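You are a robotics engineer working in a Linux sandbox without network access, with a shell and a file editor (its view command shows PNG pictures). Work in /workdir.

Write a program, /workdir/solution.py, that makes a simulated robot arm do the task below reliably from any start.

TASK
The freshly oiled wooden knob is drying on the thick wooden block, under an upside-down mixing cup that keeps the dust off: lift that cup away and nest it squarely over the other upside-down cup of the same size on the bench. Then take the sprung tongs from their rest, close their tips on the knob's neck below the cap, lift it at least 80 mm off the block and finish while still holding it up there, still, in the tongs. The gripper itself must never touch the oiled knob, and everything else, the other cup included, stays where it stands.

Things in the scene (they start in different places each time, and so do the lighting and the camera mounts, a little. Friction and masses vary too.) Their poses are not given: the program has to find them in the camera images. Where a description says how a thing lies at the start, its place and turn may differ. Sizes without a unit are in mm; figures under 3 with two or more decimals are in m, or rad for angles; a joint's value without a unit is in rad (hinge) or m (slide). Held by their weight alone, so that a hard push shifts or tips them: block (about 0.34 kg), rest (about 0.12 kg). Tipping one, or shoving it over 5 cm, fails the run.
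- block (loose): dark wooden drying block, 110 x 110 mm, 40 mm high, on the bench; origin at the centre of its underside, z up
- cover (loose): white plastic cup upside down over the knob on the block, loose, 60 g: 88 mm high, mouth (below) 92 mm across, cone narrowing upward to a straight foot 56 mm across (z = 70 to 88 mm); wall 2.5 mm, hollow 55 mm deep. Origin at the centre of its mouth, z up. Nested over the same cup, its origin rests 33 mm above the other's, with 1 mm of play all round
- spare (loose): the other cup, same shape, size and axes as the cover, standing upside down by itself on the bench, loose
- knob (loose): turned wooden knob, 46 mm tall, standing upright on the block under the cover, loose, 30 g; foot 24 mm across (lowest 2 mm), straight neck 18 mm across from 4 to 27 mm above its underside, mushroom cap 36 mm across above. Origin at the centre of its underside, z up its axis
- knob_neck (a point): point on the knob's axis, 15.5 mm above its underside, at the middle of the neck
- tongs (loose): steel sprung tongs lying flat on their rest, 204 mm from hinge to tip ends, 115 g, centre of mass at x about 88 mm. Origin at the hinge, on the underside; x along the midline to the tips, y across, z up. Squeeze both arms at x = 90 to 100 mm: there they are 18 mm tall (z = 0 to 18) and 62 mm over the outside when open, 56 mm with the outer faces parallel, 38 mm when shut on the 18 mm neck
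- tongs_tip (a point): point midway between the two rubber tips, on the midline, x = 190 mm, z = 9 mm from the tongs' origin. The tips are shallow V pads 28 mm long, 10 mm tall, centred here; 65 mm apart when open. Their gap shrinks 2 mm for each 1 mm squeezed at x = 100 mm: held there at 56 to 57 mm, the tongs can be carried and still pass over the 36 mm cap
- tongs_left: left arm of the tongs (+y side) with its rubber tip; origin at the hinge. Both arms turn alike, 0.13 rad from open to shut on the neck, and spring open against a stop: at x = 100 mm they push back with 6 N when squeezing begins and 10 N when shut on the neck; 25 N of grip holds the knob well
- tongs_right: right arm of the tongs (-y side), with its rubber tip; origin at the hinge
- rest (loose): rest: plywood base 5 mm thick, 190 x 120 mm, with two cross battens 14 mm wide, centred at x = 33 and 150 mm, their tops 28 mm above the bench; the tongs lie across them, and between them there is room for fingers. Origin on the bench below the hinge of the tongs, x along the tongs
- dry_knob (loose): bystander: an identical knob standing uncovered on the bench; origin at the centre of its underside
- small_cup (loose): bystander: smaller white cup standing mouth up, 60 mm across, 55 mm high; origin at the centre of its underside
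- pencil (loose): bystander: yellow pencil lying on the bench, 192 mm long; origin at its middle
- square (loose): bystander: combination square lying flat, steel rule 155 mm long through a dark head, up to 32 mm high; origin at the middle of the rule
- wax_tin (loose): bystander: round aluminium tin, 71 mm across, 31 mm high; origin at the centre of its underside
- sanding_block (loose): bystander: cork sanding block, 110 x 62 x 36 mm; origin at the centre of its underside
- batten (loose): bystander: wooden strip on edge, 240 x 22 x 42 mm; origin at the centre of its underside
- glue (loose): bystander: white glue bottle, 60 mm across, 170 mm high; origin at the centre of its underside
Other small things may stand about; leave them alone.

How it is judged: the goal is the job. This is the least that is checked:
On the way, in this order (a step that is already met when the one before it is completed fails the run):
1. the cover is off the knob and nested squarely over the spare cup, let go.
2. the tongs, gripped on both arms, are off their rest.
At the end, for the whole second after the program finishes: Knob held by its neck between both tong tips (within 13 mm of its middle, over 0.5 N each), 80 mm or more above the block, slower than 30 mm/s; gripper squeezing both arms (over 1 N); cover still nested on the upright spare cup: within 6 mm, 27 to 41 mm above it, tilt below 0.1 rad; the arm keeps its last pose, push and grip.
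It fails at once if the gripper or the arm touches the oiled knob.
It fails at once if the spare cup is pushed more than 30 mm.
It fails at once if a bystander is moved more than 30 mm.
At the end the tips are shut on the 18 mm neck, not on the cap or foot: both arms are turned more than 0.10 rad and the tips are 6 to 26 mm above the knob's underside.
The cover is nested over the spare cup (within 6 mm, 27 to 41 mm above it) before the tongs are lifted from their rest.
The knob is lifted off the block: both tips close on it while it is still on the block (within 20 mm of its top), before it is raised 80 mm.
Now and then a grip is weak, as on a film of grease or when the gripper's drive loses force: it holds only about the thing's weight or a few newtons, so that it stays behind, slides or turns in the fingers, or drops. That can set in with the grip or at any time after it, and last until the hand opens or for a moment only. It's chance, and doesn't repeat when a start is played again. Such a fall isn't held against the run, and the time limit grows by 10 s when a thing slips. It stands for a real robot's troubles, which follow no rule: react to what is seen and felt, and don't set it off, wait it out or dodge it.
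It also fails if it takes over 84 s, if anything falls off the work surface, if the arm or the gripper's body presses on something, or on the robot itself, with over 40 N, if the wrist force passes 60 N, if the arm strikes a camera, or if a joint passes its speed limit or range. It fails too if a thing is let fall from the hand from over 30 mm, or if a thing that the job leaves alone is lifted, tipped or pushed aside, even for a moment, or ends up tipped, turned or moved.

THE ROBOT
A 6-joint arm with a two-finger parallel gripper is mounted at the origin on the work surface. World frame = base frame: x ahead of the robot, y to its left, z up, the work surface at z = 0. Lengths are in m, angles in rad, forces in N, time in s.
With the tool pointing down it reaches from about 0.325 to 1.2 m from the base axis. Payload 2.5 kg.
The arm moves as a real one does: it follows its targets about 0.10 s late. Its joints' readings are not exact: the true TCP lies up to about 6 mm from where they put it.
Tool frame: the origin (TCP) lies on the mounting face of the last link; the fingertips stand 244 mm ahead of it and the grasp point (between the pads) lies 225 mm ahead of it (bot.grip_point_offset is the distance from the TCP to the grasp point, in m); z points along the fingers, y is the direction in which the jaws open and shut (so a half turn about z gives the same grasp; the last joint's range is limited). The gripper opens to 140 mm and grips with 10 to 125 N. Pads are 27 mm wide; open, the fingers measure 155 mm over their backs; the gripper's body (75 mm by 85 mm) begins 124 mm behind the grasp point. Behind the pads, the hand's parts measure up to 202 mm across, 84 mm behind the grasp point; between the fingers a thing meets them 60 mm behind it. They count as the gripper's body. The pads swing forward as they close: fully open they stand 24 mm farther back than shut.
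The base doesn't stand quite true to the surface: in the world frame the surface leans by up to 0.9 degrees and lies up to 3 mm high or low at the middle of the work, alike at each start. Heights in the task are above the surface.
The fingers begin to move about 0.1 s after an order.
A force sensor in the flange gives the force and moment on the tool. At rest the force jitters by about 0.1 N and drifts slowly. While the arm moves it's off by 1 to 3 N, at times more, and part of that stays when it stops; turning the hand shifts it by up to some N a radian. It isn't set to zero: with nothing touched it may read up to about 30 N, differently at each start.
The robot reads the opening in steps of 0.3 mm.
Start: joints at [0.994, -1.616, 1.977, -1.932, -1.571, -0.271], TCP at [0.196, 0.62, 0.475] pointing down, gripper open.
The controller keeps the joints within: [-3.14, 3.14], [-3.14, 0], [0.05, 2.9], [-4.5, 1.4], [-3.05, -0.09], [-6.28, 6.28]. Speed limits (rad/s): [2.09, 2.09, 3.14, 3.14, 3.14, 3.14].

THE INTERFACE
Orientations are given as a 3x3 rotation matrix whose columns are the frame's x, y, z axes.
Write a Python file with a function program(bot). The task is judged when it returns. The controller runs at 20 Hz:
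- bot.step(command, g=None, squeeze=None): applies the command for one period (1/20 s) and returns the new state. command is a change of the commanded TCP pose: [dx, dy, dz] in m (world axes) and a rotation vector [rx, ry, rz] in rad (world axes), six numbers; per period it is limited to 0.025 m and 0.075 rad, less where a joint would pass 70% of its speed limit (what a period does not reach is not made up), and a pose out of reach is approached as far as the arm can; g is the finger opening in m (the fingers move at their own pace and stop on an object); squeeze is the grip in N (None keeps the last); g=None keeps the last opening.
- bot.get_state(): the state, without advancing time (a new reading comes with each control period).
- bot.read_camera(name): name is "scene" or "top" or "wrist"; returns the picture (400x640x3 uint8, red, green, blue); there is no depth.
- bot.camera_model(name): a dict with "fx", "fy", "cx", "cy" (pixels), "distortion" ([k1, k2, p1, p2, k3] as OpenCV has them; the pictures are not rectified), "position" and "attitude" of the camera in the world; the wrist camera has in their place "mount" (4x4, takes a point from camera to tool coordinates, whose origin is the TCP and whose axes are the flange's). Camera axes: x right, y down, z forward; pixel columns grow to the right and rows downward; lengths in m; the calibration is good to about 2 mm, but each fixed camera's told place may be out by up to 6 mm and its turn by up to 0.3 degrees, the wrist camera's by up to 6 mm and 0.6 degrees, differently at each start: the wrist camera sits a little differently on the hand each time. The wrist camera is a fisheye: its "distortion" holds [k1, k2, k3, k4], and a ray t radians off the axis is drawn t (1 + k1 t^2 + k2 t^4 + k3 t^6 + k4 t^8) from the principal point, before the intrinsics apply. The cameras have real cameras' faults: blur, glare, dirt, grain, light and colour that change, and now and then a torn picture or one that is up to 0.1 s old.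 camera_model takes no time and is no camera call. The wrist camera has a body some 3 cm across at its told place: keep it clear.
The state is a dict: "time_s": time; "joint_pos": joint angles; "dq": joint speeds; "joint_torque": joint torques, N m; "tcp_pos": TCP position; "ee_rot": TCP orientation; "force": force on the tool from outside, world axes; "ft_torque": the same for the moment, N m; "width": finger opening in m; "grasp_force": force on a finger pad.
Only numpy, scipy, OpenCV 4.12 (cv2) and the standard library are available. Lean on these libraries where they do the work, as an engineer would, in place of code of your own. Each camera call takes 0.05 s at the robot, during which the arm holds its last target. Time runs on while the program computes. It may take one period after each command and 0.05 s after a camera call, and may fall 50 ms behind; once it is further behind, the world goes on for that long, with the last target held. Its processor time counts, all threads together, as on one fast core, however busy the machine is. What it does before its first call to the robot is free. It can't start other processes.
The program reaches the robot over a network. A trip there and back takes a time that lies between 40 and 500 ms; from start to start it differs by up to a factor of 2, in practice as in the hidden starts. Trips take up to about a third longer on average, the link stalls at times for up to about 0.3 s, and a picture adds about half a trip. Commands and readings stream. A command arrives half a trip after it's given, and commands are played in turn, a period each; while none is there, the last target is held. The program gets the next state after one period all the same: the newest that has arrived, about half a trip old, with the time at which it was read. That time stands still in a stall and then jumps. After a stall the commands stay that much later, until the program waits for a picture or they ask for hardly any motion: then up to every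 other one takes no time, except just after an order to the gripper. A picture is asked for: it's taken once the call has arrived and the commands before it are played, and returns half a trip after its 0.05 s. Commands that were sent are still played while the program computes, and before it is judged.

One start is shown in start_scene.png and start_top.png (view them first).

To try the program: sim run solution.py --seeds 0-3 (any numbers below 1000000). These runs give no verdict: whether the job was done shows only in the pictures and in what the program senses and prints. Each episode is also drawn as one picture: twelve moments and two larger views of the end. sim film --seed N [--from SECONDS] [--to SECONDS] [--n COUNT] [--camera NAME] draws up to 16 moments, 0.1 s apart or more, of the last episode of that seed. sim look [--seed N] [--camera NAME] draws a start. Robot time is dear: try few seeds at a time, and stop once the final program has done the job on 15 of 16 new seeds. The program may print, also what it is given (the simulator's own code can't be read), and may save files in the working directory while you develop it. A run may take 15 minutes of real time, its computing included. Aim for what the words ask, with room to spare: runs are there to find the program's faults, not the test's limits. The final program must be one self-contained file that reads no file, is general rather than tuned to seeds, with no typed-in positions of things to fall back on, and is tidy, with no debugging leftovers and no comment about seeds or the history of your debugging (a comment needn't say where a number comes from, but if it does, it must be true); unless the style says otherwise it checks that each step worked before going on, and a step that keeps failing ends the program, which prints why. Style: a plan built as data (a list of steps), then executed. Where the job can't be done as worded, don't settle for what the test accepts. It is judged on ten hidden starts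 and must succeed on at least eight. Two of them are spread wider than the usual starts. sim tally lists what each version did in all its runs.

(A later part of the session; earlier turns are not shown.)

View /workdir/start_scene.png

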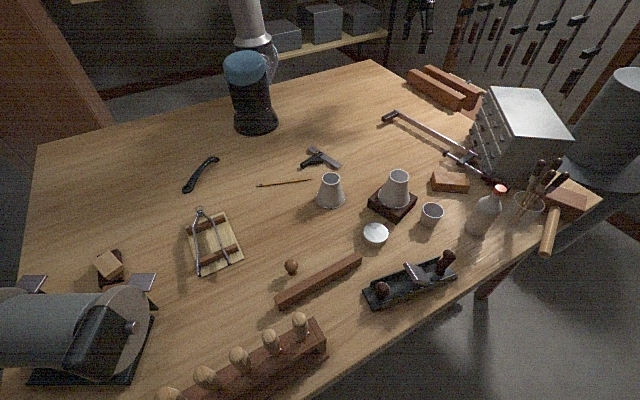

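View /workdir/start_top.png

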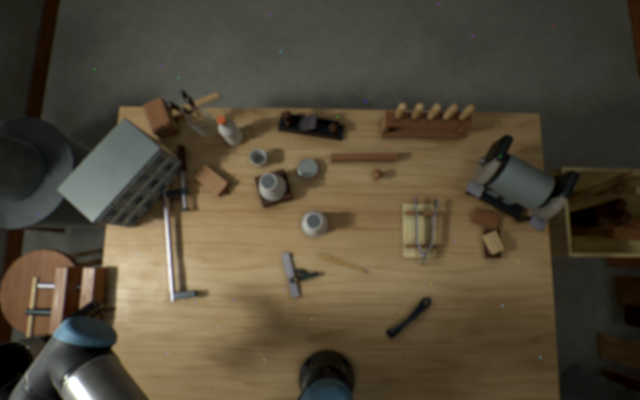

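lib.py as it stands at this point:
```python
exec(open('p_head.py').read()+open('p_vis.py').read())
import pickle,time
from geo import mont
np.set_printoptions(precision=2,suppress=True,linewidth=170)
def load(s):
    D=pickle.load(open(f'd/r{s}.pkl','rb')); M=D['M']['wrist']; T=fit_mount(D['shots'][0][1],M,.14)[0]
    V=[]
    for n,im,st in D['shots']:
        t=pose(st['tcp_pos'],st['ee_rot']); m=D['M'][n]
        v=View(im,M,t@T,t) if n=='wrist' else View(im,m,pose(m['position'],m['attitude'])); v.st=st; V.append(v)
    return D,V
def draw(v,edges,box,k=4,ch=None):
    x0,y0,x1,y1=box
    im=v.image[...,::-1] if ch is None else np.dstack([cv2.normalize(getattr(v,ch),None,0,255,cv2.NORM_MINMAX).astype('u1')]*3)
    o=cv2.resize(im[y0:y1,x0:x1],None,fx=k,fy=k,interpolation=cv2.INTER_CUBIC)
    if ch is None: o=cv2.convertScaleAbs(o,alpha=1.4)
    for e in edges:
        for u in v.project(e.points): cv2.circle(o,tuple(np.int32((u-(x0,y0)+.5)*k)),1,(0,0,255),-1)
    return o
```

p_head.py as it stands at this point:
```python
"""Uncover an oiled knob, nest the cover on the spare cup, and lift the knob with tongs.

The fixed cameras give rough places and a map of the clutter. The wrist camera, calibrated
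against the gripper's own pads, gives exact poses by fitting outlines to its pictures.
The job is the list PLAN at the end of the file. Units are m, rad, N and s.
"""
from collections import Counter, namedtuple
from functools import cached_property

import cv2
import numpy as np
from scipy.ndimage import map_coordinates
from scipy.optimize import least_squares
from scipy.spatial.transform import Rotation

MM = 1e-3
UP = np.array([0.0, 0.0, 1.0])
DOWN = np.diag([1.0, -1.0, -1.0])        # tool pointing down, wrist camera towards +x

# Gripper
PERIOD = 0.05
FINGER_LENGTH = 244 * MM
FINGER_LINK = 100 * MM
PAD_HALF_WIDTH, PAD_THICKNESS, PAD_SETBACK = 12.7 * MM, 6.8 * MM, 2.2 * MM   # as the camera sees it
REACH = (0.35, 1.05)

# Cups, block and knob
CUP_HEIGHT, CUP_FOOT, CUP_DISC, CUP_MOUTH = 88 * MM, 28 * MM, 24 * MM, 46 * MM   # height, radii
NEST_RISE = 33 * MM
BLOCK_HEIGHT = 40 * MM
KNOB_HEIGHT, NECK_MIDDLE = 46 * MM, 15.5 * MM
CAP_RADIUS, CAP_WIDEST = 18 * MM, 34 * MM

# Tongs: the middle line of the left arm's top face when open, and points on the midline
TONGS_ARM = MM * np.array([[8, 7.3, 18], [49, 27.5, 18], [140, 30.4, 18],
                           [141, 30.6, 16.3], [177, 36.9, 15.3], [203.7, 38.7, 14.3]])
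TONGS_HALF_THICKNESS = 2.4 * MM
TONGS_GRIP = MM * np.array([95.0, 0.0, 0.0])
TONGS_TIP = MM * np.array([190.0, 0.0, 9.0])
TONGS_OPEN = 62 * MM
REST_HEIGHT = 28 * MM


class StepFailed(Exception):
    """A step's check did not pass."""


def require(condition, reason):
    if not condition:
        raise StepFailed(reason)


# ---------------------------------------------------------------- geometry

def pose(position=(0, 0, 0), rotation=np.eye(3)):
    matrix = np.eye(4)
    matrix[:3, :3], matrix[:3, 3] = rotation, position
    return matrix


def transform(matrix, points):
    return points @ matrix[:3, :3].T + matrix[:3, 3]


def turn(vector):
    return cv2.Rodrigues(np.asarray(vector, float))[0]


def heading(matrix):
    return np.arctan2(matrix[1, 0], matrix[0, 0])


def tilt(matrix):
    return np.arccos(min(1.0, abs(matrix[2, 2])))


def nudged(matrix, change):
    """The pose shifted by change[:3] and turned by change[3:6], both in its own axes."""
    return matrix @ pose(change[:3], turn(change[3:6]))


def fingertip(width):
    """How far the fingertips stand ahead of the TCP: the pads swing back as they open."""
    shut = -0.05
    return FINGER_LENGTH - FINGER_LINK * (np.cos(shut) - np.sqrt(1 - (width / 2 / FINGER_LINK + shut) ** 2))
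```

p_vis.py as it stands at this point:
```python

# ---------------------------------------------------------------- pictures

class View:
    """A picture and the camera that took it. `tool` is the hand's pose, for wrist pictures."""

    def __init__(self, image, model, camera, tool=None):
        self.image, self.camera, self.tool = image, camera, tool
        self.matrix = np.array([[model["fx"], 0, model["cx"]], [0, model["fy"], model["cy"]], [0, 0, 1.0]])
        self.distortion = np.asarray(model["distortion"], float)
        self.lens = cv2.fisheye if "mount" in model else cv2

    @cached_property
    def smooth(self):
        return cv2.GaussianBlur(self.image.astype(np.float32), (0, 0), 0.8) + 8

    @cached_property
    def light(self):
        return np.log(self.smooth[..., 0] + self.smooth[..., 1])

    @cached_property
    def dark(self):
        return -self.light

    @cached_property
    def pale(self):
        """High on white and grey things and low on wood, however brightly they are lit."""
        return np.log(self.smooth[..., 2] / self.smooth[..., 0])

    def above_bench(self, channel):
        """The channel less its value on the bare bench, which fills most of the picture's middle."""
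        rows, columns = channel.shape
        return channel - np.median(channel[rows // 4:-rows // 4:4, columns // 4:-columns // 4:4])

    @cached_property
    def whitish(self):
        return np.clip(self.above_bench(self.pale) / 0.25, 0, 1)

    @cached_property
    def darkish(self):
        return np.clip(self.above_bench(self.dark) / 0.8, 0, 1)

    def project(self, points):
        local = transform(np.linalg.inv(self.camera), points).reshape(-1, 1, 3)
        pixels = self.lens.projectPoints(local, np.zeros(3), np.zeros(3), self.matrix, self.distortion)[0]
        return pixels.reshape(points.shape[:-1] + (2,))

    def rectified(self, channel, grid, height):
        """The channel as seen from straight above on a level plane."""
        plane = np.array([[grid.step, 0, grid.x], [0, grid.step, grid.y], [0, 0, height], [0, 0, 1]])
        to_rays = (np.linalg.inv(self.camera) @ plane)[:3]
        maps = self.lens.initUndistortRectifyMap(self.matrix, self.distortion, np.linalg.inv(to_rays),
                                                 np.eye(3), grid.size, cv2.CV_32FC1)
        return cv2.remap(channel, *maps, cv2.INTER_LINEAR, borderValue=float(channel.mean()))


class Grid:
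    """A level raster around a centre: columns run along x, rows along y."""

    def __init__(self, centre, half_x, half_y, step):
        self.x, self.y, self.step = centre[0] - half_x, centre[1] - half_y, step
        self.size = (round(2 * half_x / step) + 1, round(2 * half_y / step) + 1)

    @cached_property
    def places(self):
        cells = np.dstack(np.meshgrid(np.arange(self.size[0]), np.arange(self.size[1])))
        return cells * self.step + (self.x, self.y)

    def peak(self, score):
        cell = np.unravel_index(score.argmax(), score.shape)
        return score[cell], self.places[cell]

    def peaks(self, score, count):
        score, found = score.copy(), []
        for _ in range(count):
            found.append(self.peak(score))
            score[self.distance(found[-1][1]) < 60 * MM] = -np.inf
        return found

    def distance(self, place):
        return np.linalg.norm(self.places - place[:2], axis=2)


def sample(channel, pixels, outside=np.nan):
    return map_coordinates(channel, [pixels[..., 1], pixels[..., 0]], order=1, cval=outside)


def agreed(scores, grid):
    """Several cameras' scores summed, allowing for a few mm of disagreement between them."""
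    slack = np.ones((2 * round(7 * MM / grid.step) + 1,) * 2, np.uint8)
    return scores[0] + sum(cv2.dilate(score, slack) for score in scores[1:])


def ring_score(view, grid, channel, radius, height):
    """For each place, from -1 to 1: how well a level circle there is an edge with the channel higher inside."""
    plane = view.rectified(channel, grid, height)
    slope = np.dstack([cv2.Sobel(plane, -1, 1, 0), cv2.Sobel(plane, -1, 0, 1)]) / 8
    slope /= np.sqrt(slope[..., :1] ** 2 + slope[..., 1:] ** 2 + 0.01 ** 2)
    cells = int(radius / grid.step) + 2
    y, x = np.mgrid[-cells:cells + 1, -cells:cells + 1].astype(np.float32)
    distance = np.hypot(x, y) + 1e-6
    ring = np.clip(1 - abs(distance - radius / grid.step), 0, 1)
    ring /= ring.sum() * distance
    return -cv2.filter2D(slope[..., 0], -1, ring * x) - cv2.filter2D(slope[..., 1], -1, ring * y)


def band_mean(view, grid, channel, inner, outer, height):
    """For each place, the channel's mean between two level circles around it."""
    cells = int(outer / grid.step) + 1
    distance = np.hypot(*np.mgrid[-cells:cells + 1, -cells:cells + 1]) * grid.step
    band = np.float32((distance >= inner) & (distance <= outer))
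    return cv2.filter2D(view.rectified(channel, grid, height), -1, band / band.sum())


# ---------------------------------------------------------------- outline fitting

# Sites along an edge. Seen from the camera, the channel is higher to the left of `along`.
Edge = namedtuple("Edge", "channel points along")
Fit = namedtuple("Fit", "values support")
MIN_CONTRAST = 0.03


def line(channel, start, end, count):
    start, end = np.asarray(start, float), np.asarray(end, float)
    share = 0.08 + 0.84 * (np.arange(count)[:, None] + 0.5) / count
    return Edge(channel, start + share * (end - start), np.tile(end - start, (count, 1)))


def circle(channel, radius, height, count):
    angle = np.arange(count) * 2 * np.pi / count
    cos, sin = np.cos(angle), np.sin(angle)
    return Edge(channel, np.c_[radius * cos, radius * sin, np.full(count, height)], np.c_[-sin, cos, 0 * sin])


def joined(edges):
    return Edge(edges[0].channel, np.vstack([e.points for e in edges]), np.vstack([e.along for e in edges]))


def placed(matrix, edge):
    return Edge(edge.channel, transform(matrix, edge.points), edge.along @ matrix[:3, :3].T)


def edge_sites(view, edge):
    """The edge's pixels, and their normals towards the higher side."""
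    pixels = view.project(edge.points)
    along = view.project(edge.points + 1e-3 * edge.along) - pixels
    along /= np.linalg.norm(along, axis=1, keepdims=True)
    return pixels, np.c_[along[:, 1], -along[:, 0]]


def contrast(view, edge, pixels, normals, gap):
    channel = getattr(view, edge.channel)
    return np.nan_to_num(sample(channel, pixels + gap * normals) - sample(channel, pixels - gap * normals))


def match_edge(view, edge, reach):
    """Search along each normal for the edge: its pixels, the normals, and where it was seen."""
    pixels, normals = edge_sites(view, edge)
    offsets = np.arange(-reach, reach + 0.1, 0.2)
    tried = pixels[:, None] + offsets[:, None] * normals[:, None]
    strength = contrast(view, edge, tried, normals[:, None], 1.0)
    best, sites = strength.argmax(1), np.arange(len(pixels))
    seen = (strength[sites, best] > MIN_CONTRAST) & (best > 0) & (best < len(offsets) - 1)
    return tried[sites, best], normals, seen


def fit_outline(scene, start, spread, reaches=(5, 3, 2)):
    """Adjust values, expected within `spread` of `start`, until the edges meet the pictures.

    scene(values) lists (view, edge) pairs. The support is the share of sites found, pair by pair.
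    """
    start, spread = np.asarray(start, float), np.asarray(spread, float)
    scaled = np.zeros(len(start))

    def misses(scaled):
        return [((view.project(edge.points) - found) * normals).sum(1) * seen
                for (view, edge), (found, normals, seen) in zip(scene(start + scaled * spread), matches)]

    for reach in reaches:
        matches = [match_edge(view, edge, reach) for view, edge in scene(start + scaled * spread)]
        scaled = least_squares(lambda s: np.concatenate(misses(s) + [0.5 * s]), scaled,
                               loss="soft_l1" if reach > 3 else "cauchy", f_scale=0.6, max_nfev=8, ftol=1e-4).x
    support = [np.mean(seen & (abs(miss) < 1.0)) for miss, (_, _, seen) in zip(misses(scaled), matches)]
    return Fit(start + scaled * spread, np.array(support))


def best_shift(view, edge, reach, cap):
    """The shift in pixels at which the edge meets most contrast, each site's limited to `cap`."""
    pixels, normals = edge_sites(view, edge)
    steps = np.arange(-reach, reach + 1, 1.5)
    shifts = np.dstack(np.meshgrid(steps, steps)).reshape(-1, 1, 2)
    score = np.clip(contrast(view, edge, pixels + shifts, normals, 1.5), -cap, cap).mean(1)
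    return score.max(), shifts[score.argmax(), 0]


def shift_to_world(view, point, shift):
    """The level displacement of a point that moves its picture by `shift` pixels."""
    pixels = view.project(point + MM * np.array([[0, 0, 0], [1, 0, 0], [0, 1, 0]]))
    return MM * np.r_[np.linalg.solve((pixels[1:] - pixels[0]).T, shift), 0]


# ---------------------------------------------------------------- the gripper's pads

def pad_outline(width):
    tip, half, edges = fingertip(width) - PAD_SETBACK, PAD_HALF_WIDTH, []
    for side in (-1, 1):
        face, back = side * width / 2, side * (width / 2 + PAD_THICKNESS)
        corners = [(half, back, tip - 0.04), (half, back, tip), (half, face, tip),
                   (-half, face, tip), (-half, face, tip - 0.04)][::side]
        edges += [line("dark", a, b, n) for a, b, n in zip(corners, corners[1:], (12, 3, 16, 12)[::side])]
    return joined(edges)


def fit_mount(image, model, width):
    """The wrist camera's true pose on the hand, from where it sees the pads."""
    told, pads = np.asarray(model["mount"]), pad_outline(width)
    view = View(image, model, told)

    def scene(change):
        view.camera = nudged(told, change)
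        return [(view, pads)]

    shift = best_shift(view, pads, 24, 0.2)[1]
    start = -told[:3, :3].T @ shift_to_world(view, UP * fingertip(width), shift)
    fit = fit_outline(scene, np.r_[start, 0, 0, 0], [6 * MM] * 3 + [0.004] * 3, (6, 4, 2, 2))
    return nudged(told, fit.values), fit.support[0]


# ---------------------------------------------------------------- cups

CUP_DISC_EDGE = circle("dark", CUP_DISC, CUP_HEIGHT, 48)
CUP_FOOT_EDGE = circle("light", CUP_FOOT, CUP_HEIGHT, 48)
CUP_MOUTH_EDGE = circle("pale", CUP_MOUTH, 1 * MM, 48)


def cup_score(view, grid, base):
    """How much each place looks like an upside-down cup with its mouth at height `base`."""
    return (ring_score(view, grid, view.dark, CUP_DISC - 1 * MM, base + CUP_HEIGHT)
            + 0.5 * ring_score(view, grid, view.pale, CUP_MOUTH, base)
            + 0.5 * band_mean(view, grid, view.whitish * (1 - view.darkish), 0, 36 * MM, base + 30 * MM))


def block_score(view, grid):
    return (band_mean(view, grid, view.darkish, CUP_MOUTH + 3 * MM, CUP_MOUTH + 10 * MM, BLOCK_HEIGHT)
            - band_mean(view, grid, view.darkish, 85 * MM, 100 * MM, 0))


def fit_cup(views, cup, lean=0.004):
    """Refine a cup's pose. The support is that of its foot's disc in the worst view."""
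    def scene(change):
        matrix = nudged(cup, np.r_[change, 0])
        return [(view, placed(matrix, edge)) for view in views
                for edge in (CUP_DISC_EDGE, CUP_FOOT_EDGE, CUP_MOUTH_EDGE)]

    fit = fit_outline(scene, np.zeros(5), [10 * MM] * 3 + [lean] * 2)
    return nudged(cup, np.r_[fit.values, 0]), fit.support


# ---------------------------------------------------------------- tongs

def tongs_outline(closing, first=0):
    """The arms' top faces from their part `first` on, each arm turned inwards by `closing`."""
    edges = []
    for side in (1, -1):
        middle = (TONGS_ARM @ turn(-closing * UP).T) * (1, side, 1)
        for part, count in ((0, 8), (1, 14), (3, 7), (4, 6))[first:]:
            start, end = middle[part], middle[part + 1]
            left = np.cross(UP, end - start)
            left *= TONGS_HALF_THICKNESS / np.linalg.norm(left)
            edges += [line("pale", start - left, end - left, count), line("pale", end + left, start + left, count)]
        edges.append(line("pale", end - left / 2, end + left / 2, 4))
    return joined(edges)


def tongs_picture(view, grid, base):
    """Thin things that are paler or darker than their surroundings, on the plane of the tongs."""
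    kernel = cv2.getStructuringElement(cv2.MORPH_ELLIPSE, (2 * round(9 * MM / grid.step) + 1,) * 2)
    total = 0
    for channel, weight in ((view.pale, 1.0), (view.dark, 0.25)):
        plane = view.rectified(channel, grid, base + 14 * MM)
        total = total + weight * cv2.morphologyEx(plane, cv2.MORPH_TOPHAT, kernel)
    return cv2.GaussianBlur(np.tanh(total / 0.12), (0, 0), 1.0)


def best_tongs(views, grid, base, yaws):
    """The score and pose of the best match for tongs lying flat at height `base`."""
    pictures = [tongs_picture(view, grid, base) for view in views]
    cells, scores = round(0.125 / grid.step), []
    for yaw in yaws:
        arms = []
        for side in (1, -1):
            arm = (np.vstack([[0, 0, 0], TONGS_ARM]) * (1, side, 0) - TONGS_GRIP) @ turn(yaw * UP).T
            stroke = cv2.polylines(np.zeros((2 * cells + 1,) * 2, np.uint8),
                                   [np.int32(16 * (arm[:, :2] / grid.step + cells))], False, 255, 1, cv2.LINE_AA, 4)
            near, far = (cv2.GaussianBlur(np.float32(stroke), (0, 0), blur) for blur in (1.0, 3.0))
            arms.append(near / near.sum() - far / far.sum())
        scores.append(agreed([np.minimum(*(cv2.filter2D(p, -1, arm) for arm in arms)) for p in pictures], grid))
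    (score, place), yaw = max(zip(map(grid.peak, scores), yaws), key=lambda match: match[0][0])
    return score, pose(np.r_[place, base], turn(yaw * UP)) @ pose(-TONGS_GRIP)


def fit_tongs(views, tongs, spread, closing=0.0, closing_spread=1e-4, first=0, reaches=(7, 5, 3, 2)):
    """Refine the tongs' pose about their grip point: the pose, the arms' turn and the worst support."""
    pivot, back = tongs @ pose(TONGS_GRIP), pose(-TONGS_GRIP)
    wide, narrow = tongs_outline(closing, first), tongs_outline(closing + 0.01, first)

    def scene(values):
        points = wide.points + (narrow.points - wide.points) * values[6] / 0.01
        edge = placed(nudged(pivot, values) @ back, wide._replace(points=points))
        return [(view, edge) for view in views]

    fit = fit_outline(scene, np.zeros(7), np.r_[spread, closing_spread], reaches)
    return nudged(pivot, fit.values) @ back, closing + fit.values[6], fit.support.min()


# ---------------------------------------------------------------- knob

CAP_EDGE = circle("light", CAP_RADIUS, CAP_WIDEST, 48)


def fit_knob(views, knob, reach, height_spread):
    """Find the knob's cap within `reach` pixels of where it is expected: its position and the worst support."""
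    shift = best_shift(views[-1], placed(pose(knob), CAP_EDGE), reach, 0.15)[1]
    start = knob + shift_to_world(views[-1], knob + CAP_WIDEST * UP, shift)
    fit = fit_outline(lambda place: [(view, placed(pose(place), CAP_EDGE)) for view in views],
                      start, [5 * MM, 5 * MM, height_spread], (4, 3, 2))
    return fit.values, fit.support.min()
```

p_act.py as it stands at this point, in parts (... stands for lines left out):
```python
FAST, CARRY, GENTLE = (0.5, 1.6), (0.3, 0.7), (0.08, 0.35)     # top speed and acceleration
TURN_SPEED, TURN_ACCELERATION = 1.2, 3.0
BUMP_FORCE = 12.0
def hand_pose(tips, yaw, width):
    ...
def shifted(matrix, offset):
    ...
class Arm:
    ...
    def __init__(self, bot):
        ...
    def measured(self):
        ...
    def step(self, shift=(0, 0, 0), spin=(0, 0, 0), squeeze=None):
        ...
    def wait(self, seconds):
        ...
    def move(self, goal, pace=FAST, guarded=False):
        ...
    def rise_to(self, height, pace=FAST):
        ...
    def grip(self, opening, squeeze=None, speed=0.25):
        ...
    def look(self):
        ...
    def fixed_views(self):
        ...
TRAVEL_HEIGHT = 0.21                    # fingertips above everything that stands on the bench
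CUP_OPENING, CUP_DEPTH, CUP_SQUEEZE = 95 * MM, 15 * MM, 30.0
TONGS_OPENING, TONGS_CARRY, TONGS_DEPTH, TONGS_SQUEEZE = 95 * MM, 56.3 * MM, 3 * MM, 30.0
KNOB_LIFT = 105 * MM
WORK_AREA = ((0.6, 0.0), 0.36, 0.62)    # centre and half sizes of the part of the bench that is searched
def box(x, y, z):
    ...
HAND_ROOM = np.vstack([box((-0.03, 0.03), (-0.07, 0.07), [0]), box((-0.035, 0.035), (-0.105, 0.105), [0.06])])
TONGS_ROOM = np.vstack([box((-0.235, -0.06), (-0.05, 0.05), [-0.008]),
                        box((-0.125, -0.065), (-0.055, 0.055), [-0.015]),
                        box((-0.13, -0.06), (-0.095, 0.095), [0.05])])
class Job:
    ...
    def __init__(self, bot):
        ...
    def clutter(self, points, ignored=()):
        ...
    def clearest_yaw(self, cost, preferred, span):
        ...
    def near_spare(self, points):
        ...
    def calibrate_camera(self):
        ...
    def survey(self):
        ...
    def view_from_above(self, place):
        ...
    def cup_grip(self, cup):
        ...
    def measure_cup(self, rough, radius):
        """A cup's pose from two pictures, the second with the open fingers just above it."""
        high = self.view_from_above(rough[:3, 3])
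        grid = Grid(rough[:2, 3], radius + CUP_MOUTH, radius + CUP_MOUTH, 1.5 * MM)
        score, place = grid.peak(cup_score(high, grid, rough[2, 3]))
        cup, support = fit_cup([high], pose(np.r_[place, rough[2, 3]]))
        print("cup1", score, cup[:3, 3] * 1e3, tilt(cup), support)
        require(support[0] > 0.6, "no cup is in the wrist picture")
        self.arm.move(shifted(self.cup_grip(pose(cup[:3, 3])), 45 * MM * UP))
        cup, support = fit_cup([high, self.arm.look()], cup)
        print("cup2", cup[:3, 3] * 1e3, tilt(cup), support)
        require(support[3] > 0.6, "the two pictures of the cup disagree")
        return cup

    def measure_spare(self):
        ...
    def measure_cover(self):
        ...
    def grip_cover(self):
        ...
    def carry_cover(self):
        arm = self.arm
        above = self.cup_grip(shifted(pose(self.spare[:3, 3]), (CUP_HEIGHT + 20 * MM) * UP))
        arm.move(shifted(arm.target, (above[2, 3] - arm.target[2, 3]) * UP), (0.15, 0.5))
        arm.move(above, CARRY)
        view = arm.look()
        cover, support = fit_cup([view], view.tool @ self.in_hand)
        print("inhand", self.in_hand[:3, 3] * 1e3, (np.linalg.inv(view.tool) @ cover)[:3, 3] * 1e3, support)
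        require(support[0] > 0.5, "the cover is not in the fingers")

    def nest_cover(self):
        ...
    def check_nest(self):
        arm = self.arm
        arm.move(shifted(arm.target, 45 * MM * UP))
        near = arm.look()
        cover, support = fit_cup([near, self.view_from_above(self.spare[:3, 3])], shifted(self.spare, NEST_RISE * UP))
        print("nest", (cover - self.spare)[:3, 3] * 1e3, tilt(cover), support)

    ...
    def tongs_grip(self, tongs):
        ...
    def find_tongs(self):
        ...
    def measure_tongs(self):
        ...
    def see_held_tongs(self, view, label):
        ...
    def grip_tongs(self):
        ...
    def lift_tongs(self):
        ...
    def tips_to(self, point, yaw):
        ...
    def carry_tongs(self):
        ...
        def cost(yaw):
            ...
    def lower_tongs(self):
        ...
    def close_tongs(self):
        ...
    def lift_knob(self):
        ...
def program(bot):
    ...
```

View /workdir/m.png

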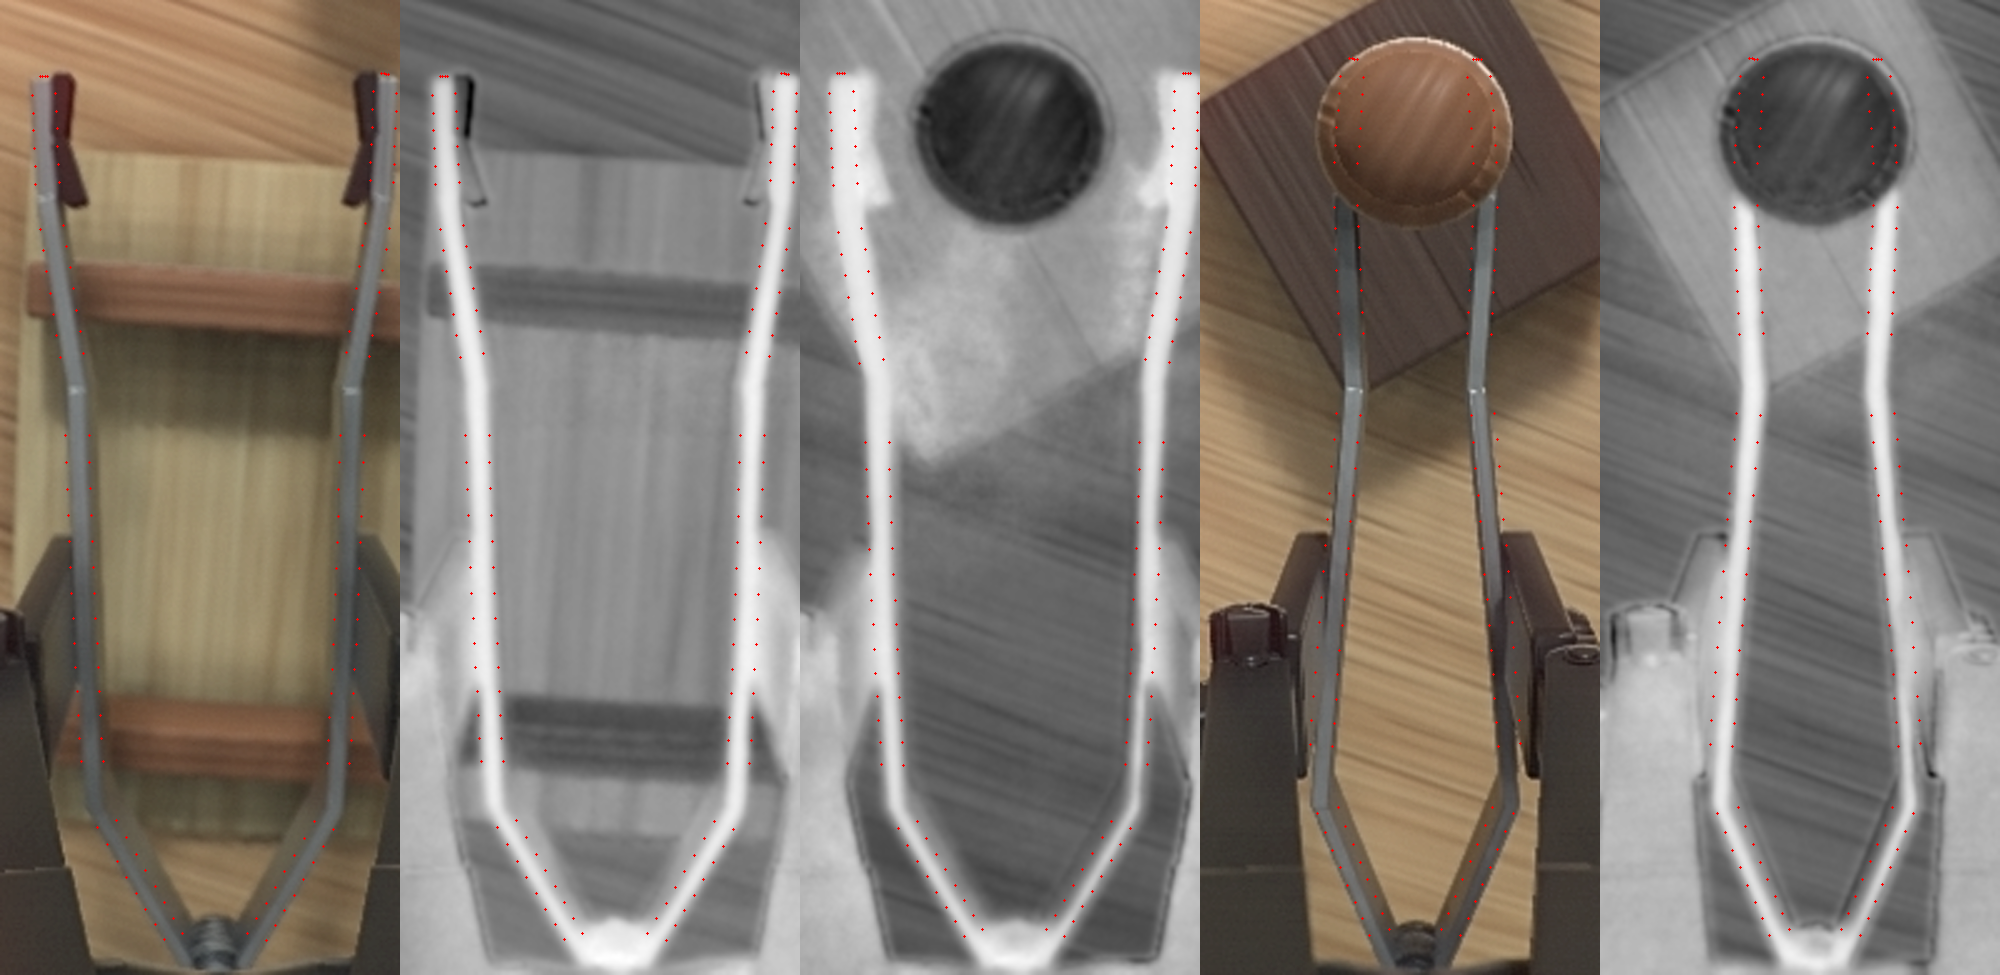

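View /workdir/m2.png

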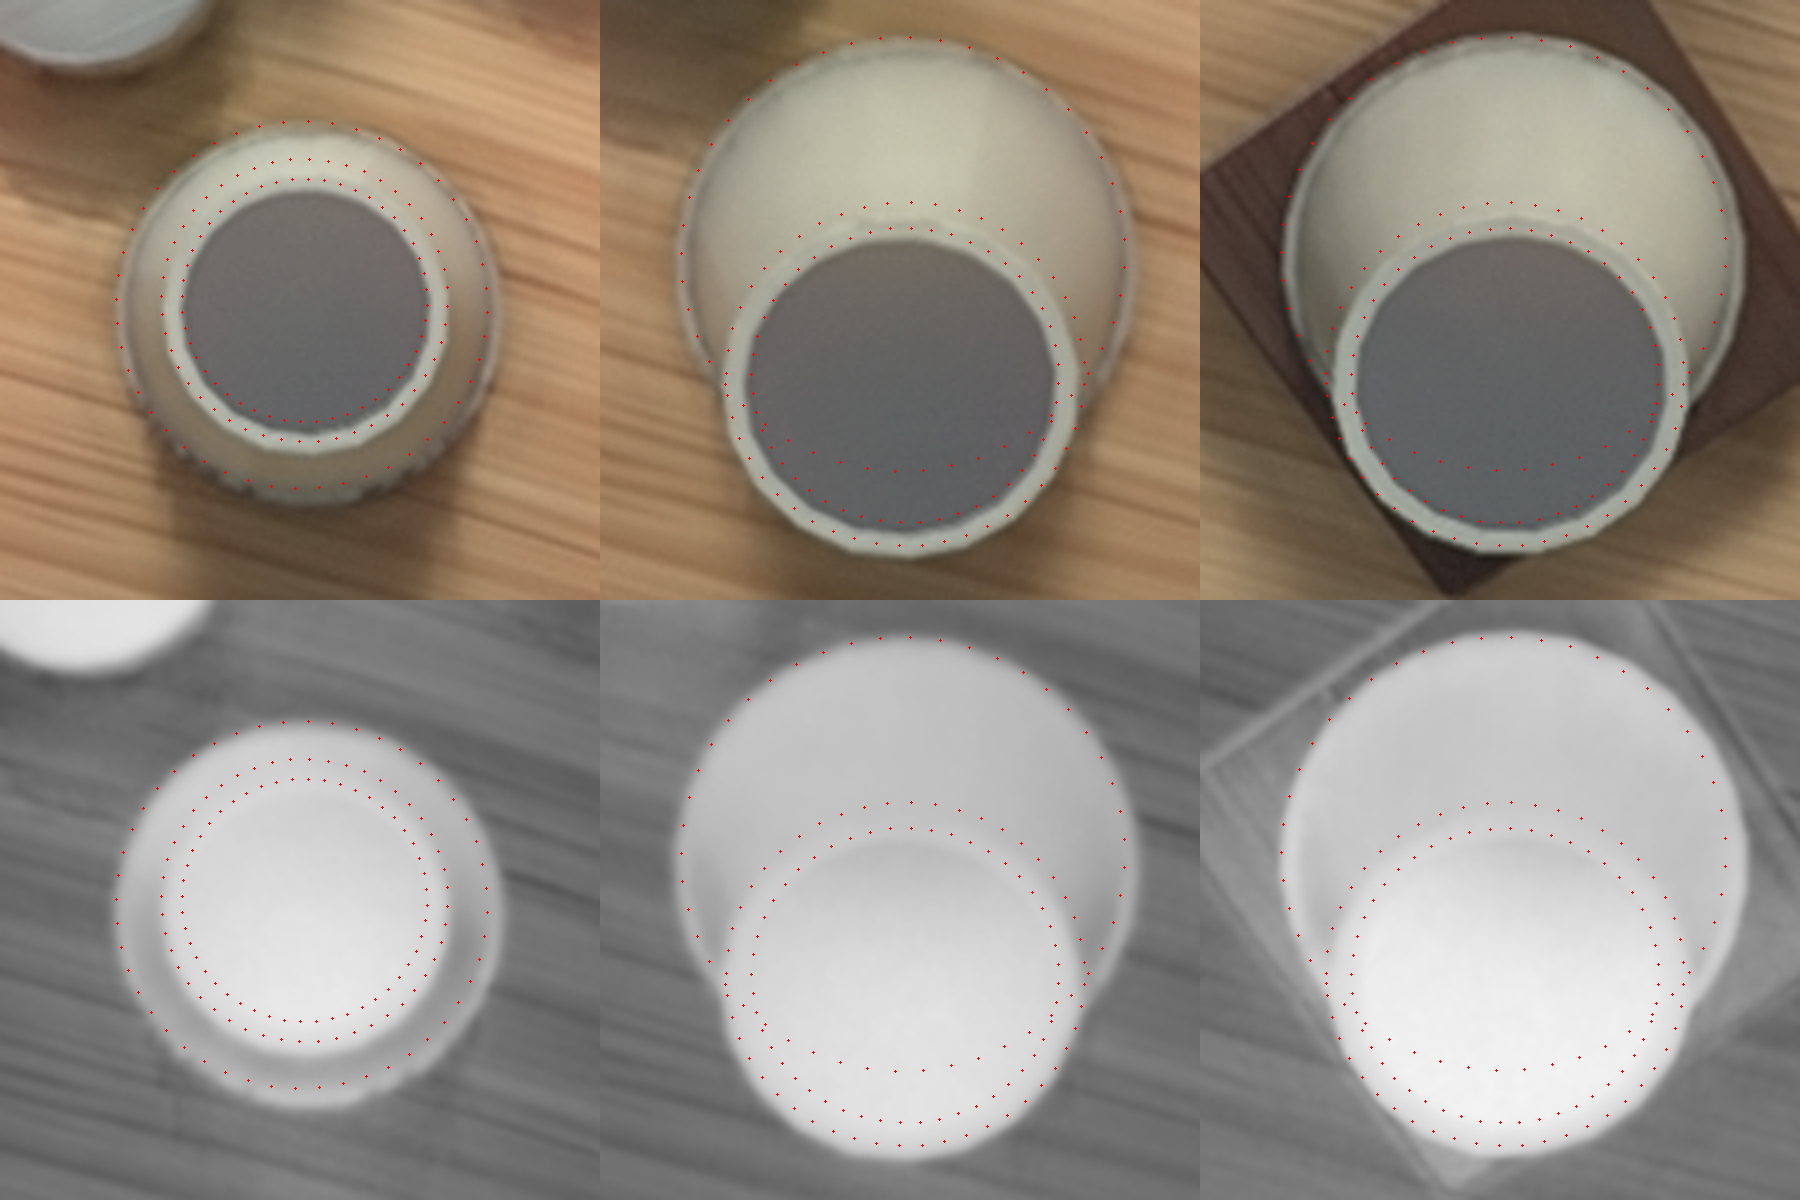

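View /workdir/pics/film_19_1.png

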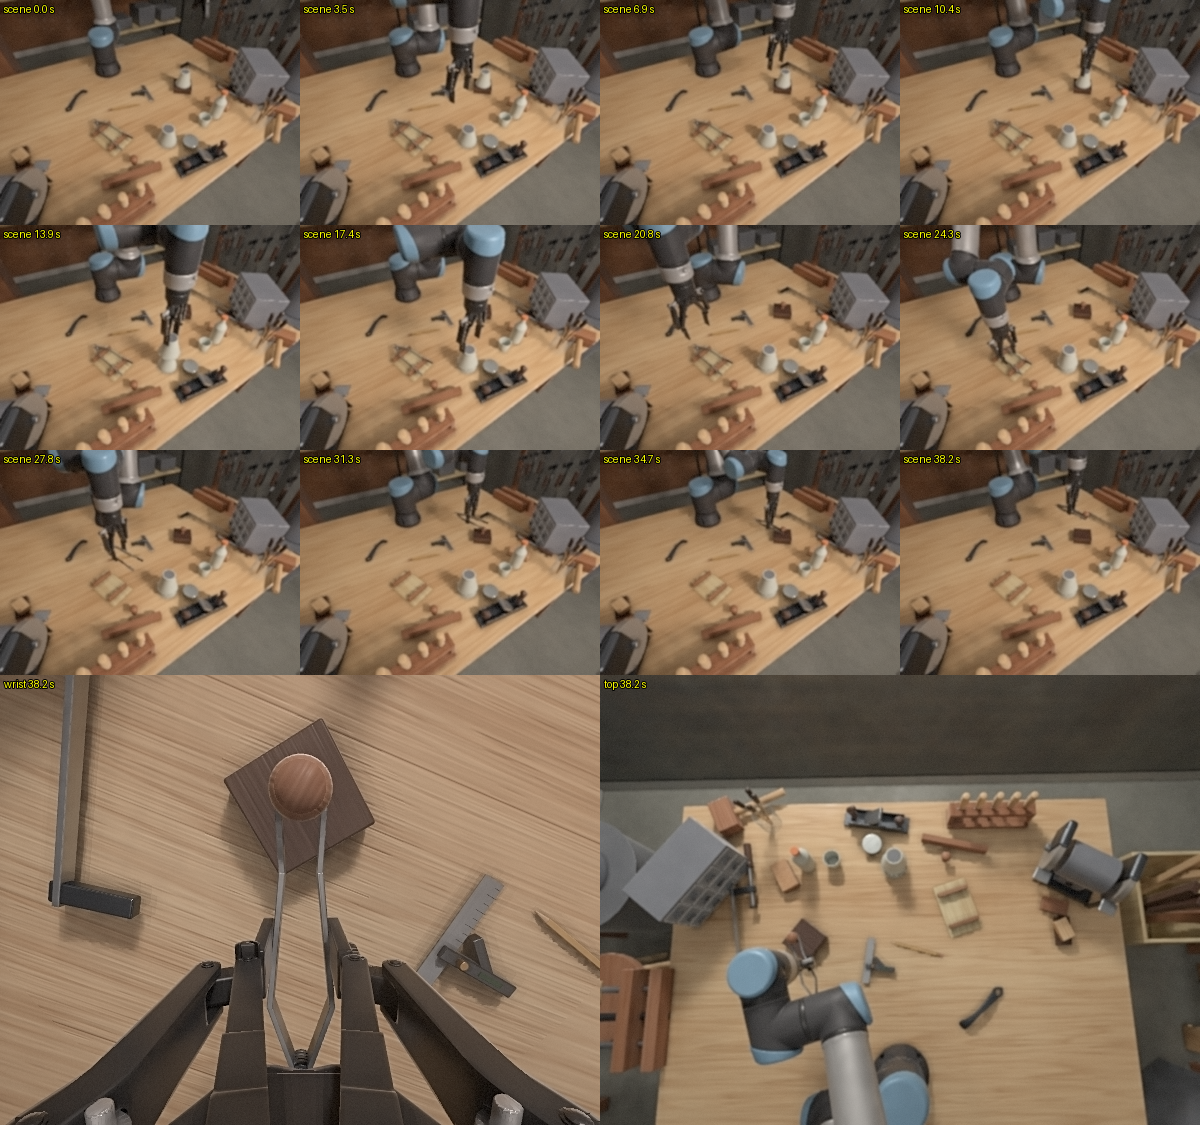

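```bash
cd /workdir; cat > t8.py <<'E'
from lib import *
D,V=load(1)
for idx,p in (((3,4),(.718,.0093,.0045)),((5,6),(.453,.3255,.0417)),((10,11),(.718,.0093,.038))):
    def sc(v):
        P=pose(np.array(p)+v[:3]); return [(V[i],placed(P,e)) for i in idx for e in (circle('dark',.024+v[3],.088,48),circle('light',.028+v[4],.088,48),circle('pale',.048+v[5],.001+v[6],48))]
    f=fit_outline(sc,np.zeros(7),[.01]*3+[.002]*3+[.004],(5,3,2,2)); print(f.values*1e3+np.r_[np.array(p)*1e3,24,28,48,1],f.support)
for idx in ((17,18),):
    def sc(v): return [(V[i],placed(pose(np.array([.446,.321,.0417])+v[:3]),circle('light',.018+v[3],.034,48))) for i in idx]
    f=fit_outline(sc,np.zeros(4),[.01]*3+[.002],(5,3,2,2)); print(f.values*1e3,f.support)
E
python3 t8.py
```

```text
[714.7    8.55   4.04  24.2   27.97  48.44   4.1 ] [1.   0.67 0.46 0.58 0.48 0.52]
[450.81 323.66  40.77  24.17  27.98  48.65   2.38] [1.   0.69 0.5  0.96 0.65 0.58]
[715.64   7.49  37.98  24.13  27.89  48.9   -8.39] [0.88 0.67 0.4  1.   0.69 0.4 ]
[0.5  0.41 0.76 0.33] [0.98 1.  ]
```

```bash
cd /workdir; python3 - <<'E'
s=open('p_head.py').read()
s=s.replace("CUP_HEIGHT, CUP_FOOT, CUP_DISC, CUP_MOUTH = 88 * MM, 28 * MM, 24 * MM, 46 * MM   # height, radii","CUP_HEIGHT = 88 * MM\nCUP_FOOT, CUP_DISC, CUP_MOUTH, CUP_LIP = 28 * MM, 24.15 * MM, 46 * MM, 48.4 * MM    # radii")
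s=s.replace("CAP_RADIUS, CAP_WIDEST = 18 * MM, 34 * MM","CAP_RADIUS, CAP_WIDEST = 18.3 * MM, 34.5 * MM       # the cap's outline seen from above, and its height")
s=s.replace("TONGS_HALF_THICKNESS = 2.4 * MM\n","")
open('p_head.py','w').write(s)
s=open('p_vis.py').read()
s=s.replace('''# Sites along an edge. Seen from the camera, the channel is higher to the left of `along`.
Edge = namedtuple("Edge", "channel points along")''','''# Sites along an edge: seen from the camera, the channel is higher to the left of `along`.
# If `ridge` is set, the sites lie along the middle of a thin strip in which the channel is higher.
Edge = namedtuple("Edge", "channel points along ridge", defaults=[False])''')
s=s.replace('''    return Edge(edges[0].channel, np.vstack([e.points for e in edges]), np.vstack([e.along for e in edges]))''','''    return edges[0]._replace(points=np.vstack([e.points for e in edges]), along=np.vstack([e.along for e in edges]))''')
s=s.replace('''Edge(edge.channel, transform(matrix, edge.points), edge.along @ matrix[:3, :3].T)''','''edge._replace(points=transform(matrix, edge.points), along=edge.along @ matrix[:3, :3].T)''')
s=s.replace('''    return np.nan_to_num(sample(channel, pixels + gap * normals) - sample(channel, pixels - gap * normals))''','''    if edge.ridge:
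        left, middle, right = (sample(channel, pixels + offset * normals) for offset in (RIDGE_SPAN, 0, -RIDGE_SPAN))
        return np.nan_to_num(middle - (left + right) / 2)
    return np.nan_to_num(sample(channel, pixels + gap * normals) - sample(channel, pixels - gap * normals))''')
s=s.replace("MIN_CONTRAST = 0.03","MIN_CONTRAST = 0.03\nRIDGE_SPAN = 4.5        # pixels")
s=s.replace('circle("pale", CUP_MOUTH, 1 * MM, 48)','circle("pale", CUP_LIP, 2 * MM, 48)')
a=s.index('def tongs_outline'); b=s.index('def tongs_picture')
s=s[:a]+'''def tongs_outline(closing):
    """The middle lines of the arms' top faces, and their ends, each arm turned inwards by `closing`."""
    strips, ends = [], []
    for side in (1, -1):
        arm = (TONGS_ARM @ turn(-closing * UP).T) * (1, side, 1)
        strips += [line("pale", arm[i], arm[i + 1], count) for i, count in ((0, 12), (1, 24), (3, 10), (4, 8))]
        ends.append(line("pale", arm[-1] - (0, MM, 0), arm[-1] + (0, MM, 0), 5))
    return joined(strips)._replace(ridge=True), joined(ends)


'''+s[b:]
a=s.index('def fit_tongs'); b=s.index('# ---------------------------------------------------------------- knob')
s=s[:a]+'''def fit_tongs(views, tongs, spread, closing=0.0, closing_spread=1e-4, reaches=(7, 5, 3, 2)):
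    """Refine the tongs' pose about their grip point: the pose, the arms' turn and the worst support."""
    pivot, back = tongs @ pose(TONGS_GRIP), pose(-TONGS_GRIP)
    outlines = list(zip(tongs_outline(closing), tongs_outline(closing + 0.01)))

    def scene(values):
        matrix, share = nudged(pivot, values) @ back, values[6] / 0.01
        edges = [placed(matrix, a._replace(points=a.points + share * (b.points - a.points))) for a, b in outlines]
        return [(view, edge) for view in views for edge in edges]

    fit = fit_outline(scene, np.zeros(7), np.r_[spread, closing_spread], reaches)
    return nudged(pivot, fit.values) @ back, closing + fit.values[6], fit.support[::2].min()


'''+s[b:]
a=s.index('def fit_cup'); b=s.index('# ---------------------------------------------------------------- tongs')
s=s[:a]+'''def fit_cup(views, cup, lean):
    """Refine a cup's pose about its foot. The support is that of the foot's disc in the worst view."""
    foot, back = cup @ pose(CUP_HEIGHT * UP), pose(-CUP_HEIGHT * UP)

    def scene(change):
        matrix = nudged(foot, np.r_[change, 0]) @ back
        return [(view, placed(matrix, edge)) for view in views
                for edge in (CUP_DISC_EDGE, CUP_FOOT_EDGE, CUP_MOUTH_EDGE)]

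    fit = fit_outline(scene, np.zeros(5), [15 * MM] * 3 + [lean] * 2, (7, 5, 3, 2))
    return nudged(foot, np.r_[fit.values, 0]) @ back, fit.support[::3].min()


'''+s[b:]
open('p_vis.py','w').write(s)
s=open('p_act.py').read()
s=s.replace("support[0]","support").replace("support[3]","support").replace("rough[2, 3]]))","rough[2, 3]]), 0.03)").replace("self.arm.look()], cup)","self.arm.look()], cup, 0.03)").replace("view.tool @ self.in_hand)\n        print(\"inh","view.tool @ self.in_hand, 0.03)\n        print(\"inh").replace("NEST_RISE * UP))\n        print","NEST_RISE * UP), 0.03)\n        print")
open('p_act.py','w').write(s)
E
cat > t9.py <<'E'
from lib import *
import lib
D,V=load(1)
for idx,p in (((3,4),(.715,.0093,.0045)),((5,6),(.451,.3235,.0417)),((10,11),(.715,.0083,.038))):
    for ii in (idx,idx[:1],idx[1:]):
        P,s=fit_cup([V[i] for i in ii],pose(p),.03); print(transform(P,UP*.088)*1e3,P[:2,2]*1e3,s)
for span in (3,4.5,6):
  lib.RIDGE_SPAN=span
  P0=pose([.464,-.248,.031],turn(UP*.377))
  for ii in ((12,),(13,),(12,13)):
    P,c,s=fit_tongs([V[i] for i in ii],P0,[.008]*3+[.01,.02,.05]); print(transform(P,TONGS_GRIP)*1e3,Rotation.from_matrix(P[:3,:3]).as_euler('xyz')*1e3,s)
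  H=np.linalg.inv(V[14].tool)@P; print(transform(H,TONGS_GRIP)*1e3,transform(H,TONGS_TIP)*1e3)
  for i in range(14,22):
    v=V[i]; c0=(.062-v.st['width'])/.19
    P,c,s=fit_tongs([v],v.tool@H,[.005,.002,.005,.005,.05,.01],c0,.001); Q=np.linalg.inv(v.tool)@P
    print(i,transform(Q,TONGS_GRIP)*1e3,transform(Q,TONGS_TIP)*1e3,round(c-c0,4),round(s,2))
E
python3 t9.py
```

```text
[714.76   9.13  92.6 ] [-1.74 17.89] 0.8333333333333334
[714.76   8.42  91.54] [-5.15 16.58] 1.0
[714.72   9.48  92.68] [-0.   17.08] 1.0
[450.8  323.92 128.96] [-5.35 11.95] 0.9791666666666666
[450.87 323.59 129.18] [-4.63 12.95] 1.0
[450.85 324.23 129.35] [-3.41 12.76] 1.0
[715.55   7.67 125.46] [-4.55 17.38] 0.9375
[715.68   8.09 126.32] [-8.92 15.54] 1.0
[715.67   7.25 124.54] [-4.61 16.17] 1.0
[ 551.88 -214.12   32.76] [-63.83  38.03 378.68] 0.9814814814814815
[ 552.32 -214.17   33.39] [-125.72    7.05  374.57] 0.8703703703703703
[ 552.06 -213.7    32.36] [-70.35  21.29 374.41] 0.7870370370370371
[ -0.62   0.08 238.14] [ 94.56  -0.27 231.24]
14 [ -1.64   0.88 234.74] [ 92.81   0.46 221.14] 0.0003 0.72
15 [ -1.67   0.93 234.57] [ 92.68   0.51 220.27] 0.0008 0.67
16 [ -1.11   1.25 237.57] [ 93.79   1.43 227.57] -0.0 0.81
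17 [ -1.33   0.82 235.68] [ 92.89   0.46 220.52] -0.0005 0.79
18 [ -0.34  -0.92 239.26] [ 94.8   -1.45 231.89] -0.0048 0.72
19 [ -1.87   1.11 234.88] [ 92.28   0.7  219.36] -0.0044 0.56
20 [ -1.95   1.19 232.97] [ 91.54   0.63 213.85] -0.0025 0.56
21 [ -1.48   1.49 233.87] [ 92.88   1.67 219.66] 0.0035 0.72
[ 552.07 -213.88   31.58] [-56.53  24.57 379.01] 1.0
[ 552.21 -213.14   31.86] [-62.2   22.28 378.55] 0.9814814814814815
[ 551.79 -212.7    31.53] [ -1.63  23.2  377.95] 0.9722222222222222
[ -0.51  -0.95 238.96] [ 94.68  -1.03 232.23]
14 [ -1.07   0.17 236.69] [ 93.81   0.38 226.52] -0.0008 0.92
15 [ -0.9    0.42 237.38] [ 94.1    0.39 228.33] -0.0023 0.94
16 [ -0.75   0.55 238.33] [ 94.29   0.57 229.72] -0.0019 0.97
17 [ -0.86  -0.05 238.11] [ 94.    -0.18 227.73] -0.0006 0.87
18 [ -1.08   0.12 235.71] [ 93.09   0.21 220.32] 0.0004 0.81
19 [ -0.95   0.39 236.64] [ 93.88   1.25 226.04] 0.0008 0.71
20 [ -1.6    0.17 234.75] [ 92.53   0.45 219.08] -0.0003 0.75
21 [ -0.59   0.18 235.9 ] [ 94.32   0.5  225.97] 0.0019 0.81
[ 552.02 -213.63   30.51] [-36.01  -1.07 379.3 ] 0.9907407407407407
[ 552.25 -213.02   31.52] [-57.17  24.51 377.94] 0.9907407407407407
[ 551.93 -212.67   31.36] [ -7.38  24.45 378.53] 0.9166666666666666
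[ -0.36  -0.93 239.14] [ 94.83  -1.11 232.52]
14 [ -0.38   0.43 238.92] [ 94.87   0.5  233.04] -0.0049 0.97
15 [ -0.44   0.48 238.81] [ 94.77   0.47 232.49] -0.0045 0.98
16 [ -0.48   0.42 239.08] [ 94.65   0.5  231.62] -0.0039 0.98
17 [ -0.74   0.24 238.84] [ 94.28   0.45 229.99] -0.0032 0.87
18 [ -0.3    0.11 238.82] [ 94.76   0.18 230.46] -0.004 0.81
19 [ -0.45   0.25 236.07] [ 94.37   0.53 225.35] 0.0013 0.8
20 [ -0.53   0.24 235.82] [ 94.21   0.46 224.4 ] 0.0013 0.81
21 [ -0.58   0.23 236.24] [ 94.37   0.42 226.72] 0.0012 0.81
```

```bash
cd /workdir; cat > t10.py <<'E'
from lib import *
D,V=load(1)
cv2.imwrite('m.png',np.vstack([np.hstack([draw(V[i],[],b,3) for i in (14,16,17,18,19,21)]) for b in ((265,320,375,400),(235,25,345,105))]))
for i in range(14,22):
    a=V[15].pale; b=V[i].pale
    out=[]
    for x0,y0,x1,y1 in ((290,350,350,392),(245,30,275,100),(370,30,400,100)):
        r=cv2.matchTemplate(cv2.resize(b[y0-5:y1+5,x0-5:x1+5],None,fx=5,fy=5),cv2.resize(a[y0:y1,x0:x1],None,fx=5,fy=5),cv2.TM_CCOEFF_NORMED); out.append(np.array(cv2.minMaxLoc(r)[3])/5-5)
    print(i,out)
E
python3 t10.py
```

View /workdir/m.png

```text
14 [array([0., 0.]), array([0., 0.]), array([0., 0.])]
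15 [array([0., 0.]), array([0., 0.]), array([0., 0.])]
16 [array([ 0. , -0.6]), array([-1. , -0.4]), array([ 0.2, -0.2])]
17 [array([ 0.2, -0.2]), array([1., 1.]), array([-0.4,  1.8])]
18 [array([ 0.2, -0.6]), array([ 1.2, -1. ]), array([-0.6,  1. ])]
19 [array([ 0.2, -3.4]), array([-5., -5.]), array([ 5. , -2.4])]
20 [array([ 0.2, -3.6]), array([-5. , -3.6]), array([5., 5.])]
21 [array([ 0.6, -1.8]), array([ 5., -5.]), array([-5.,  5.])]
```

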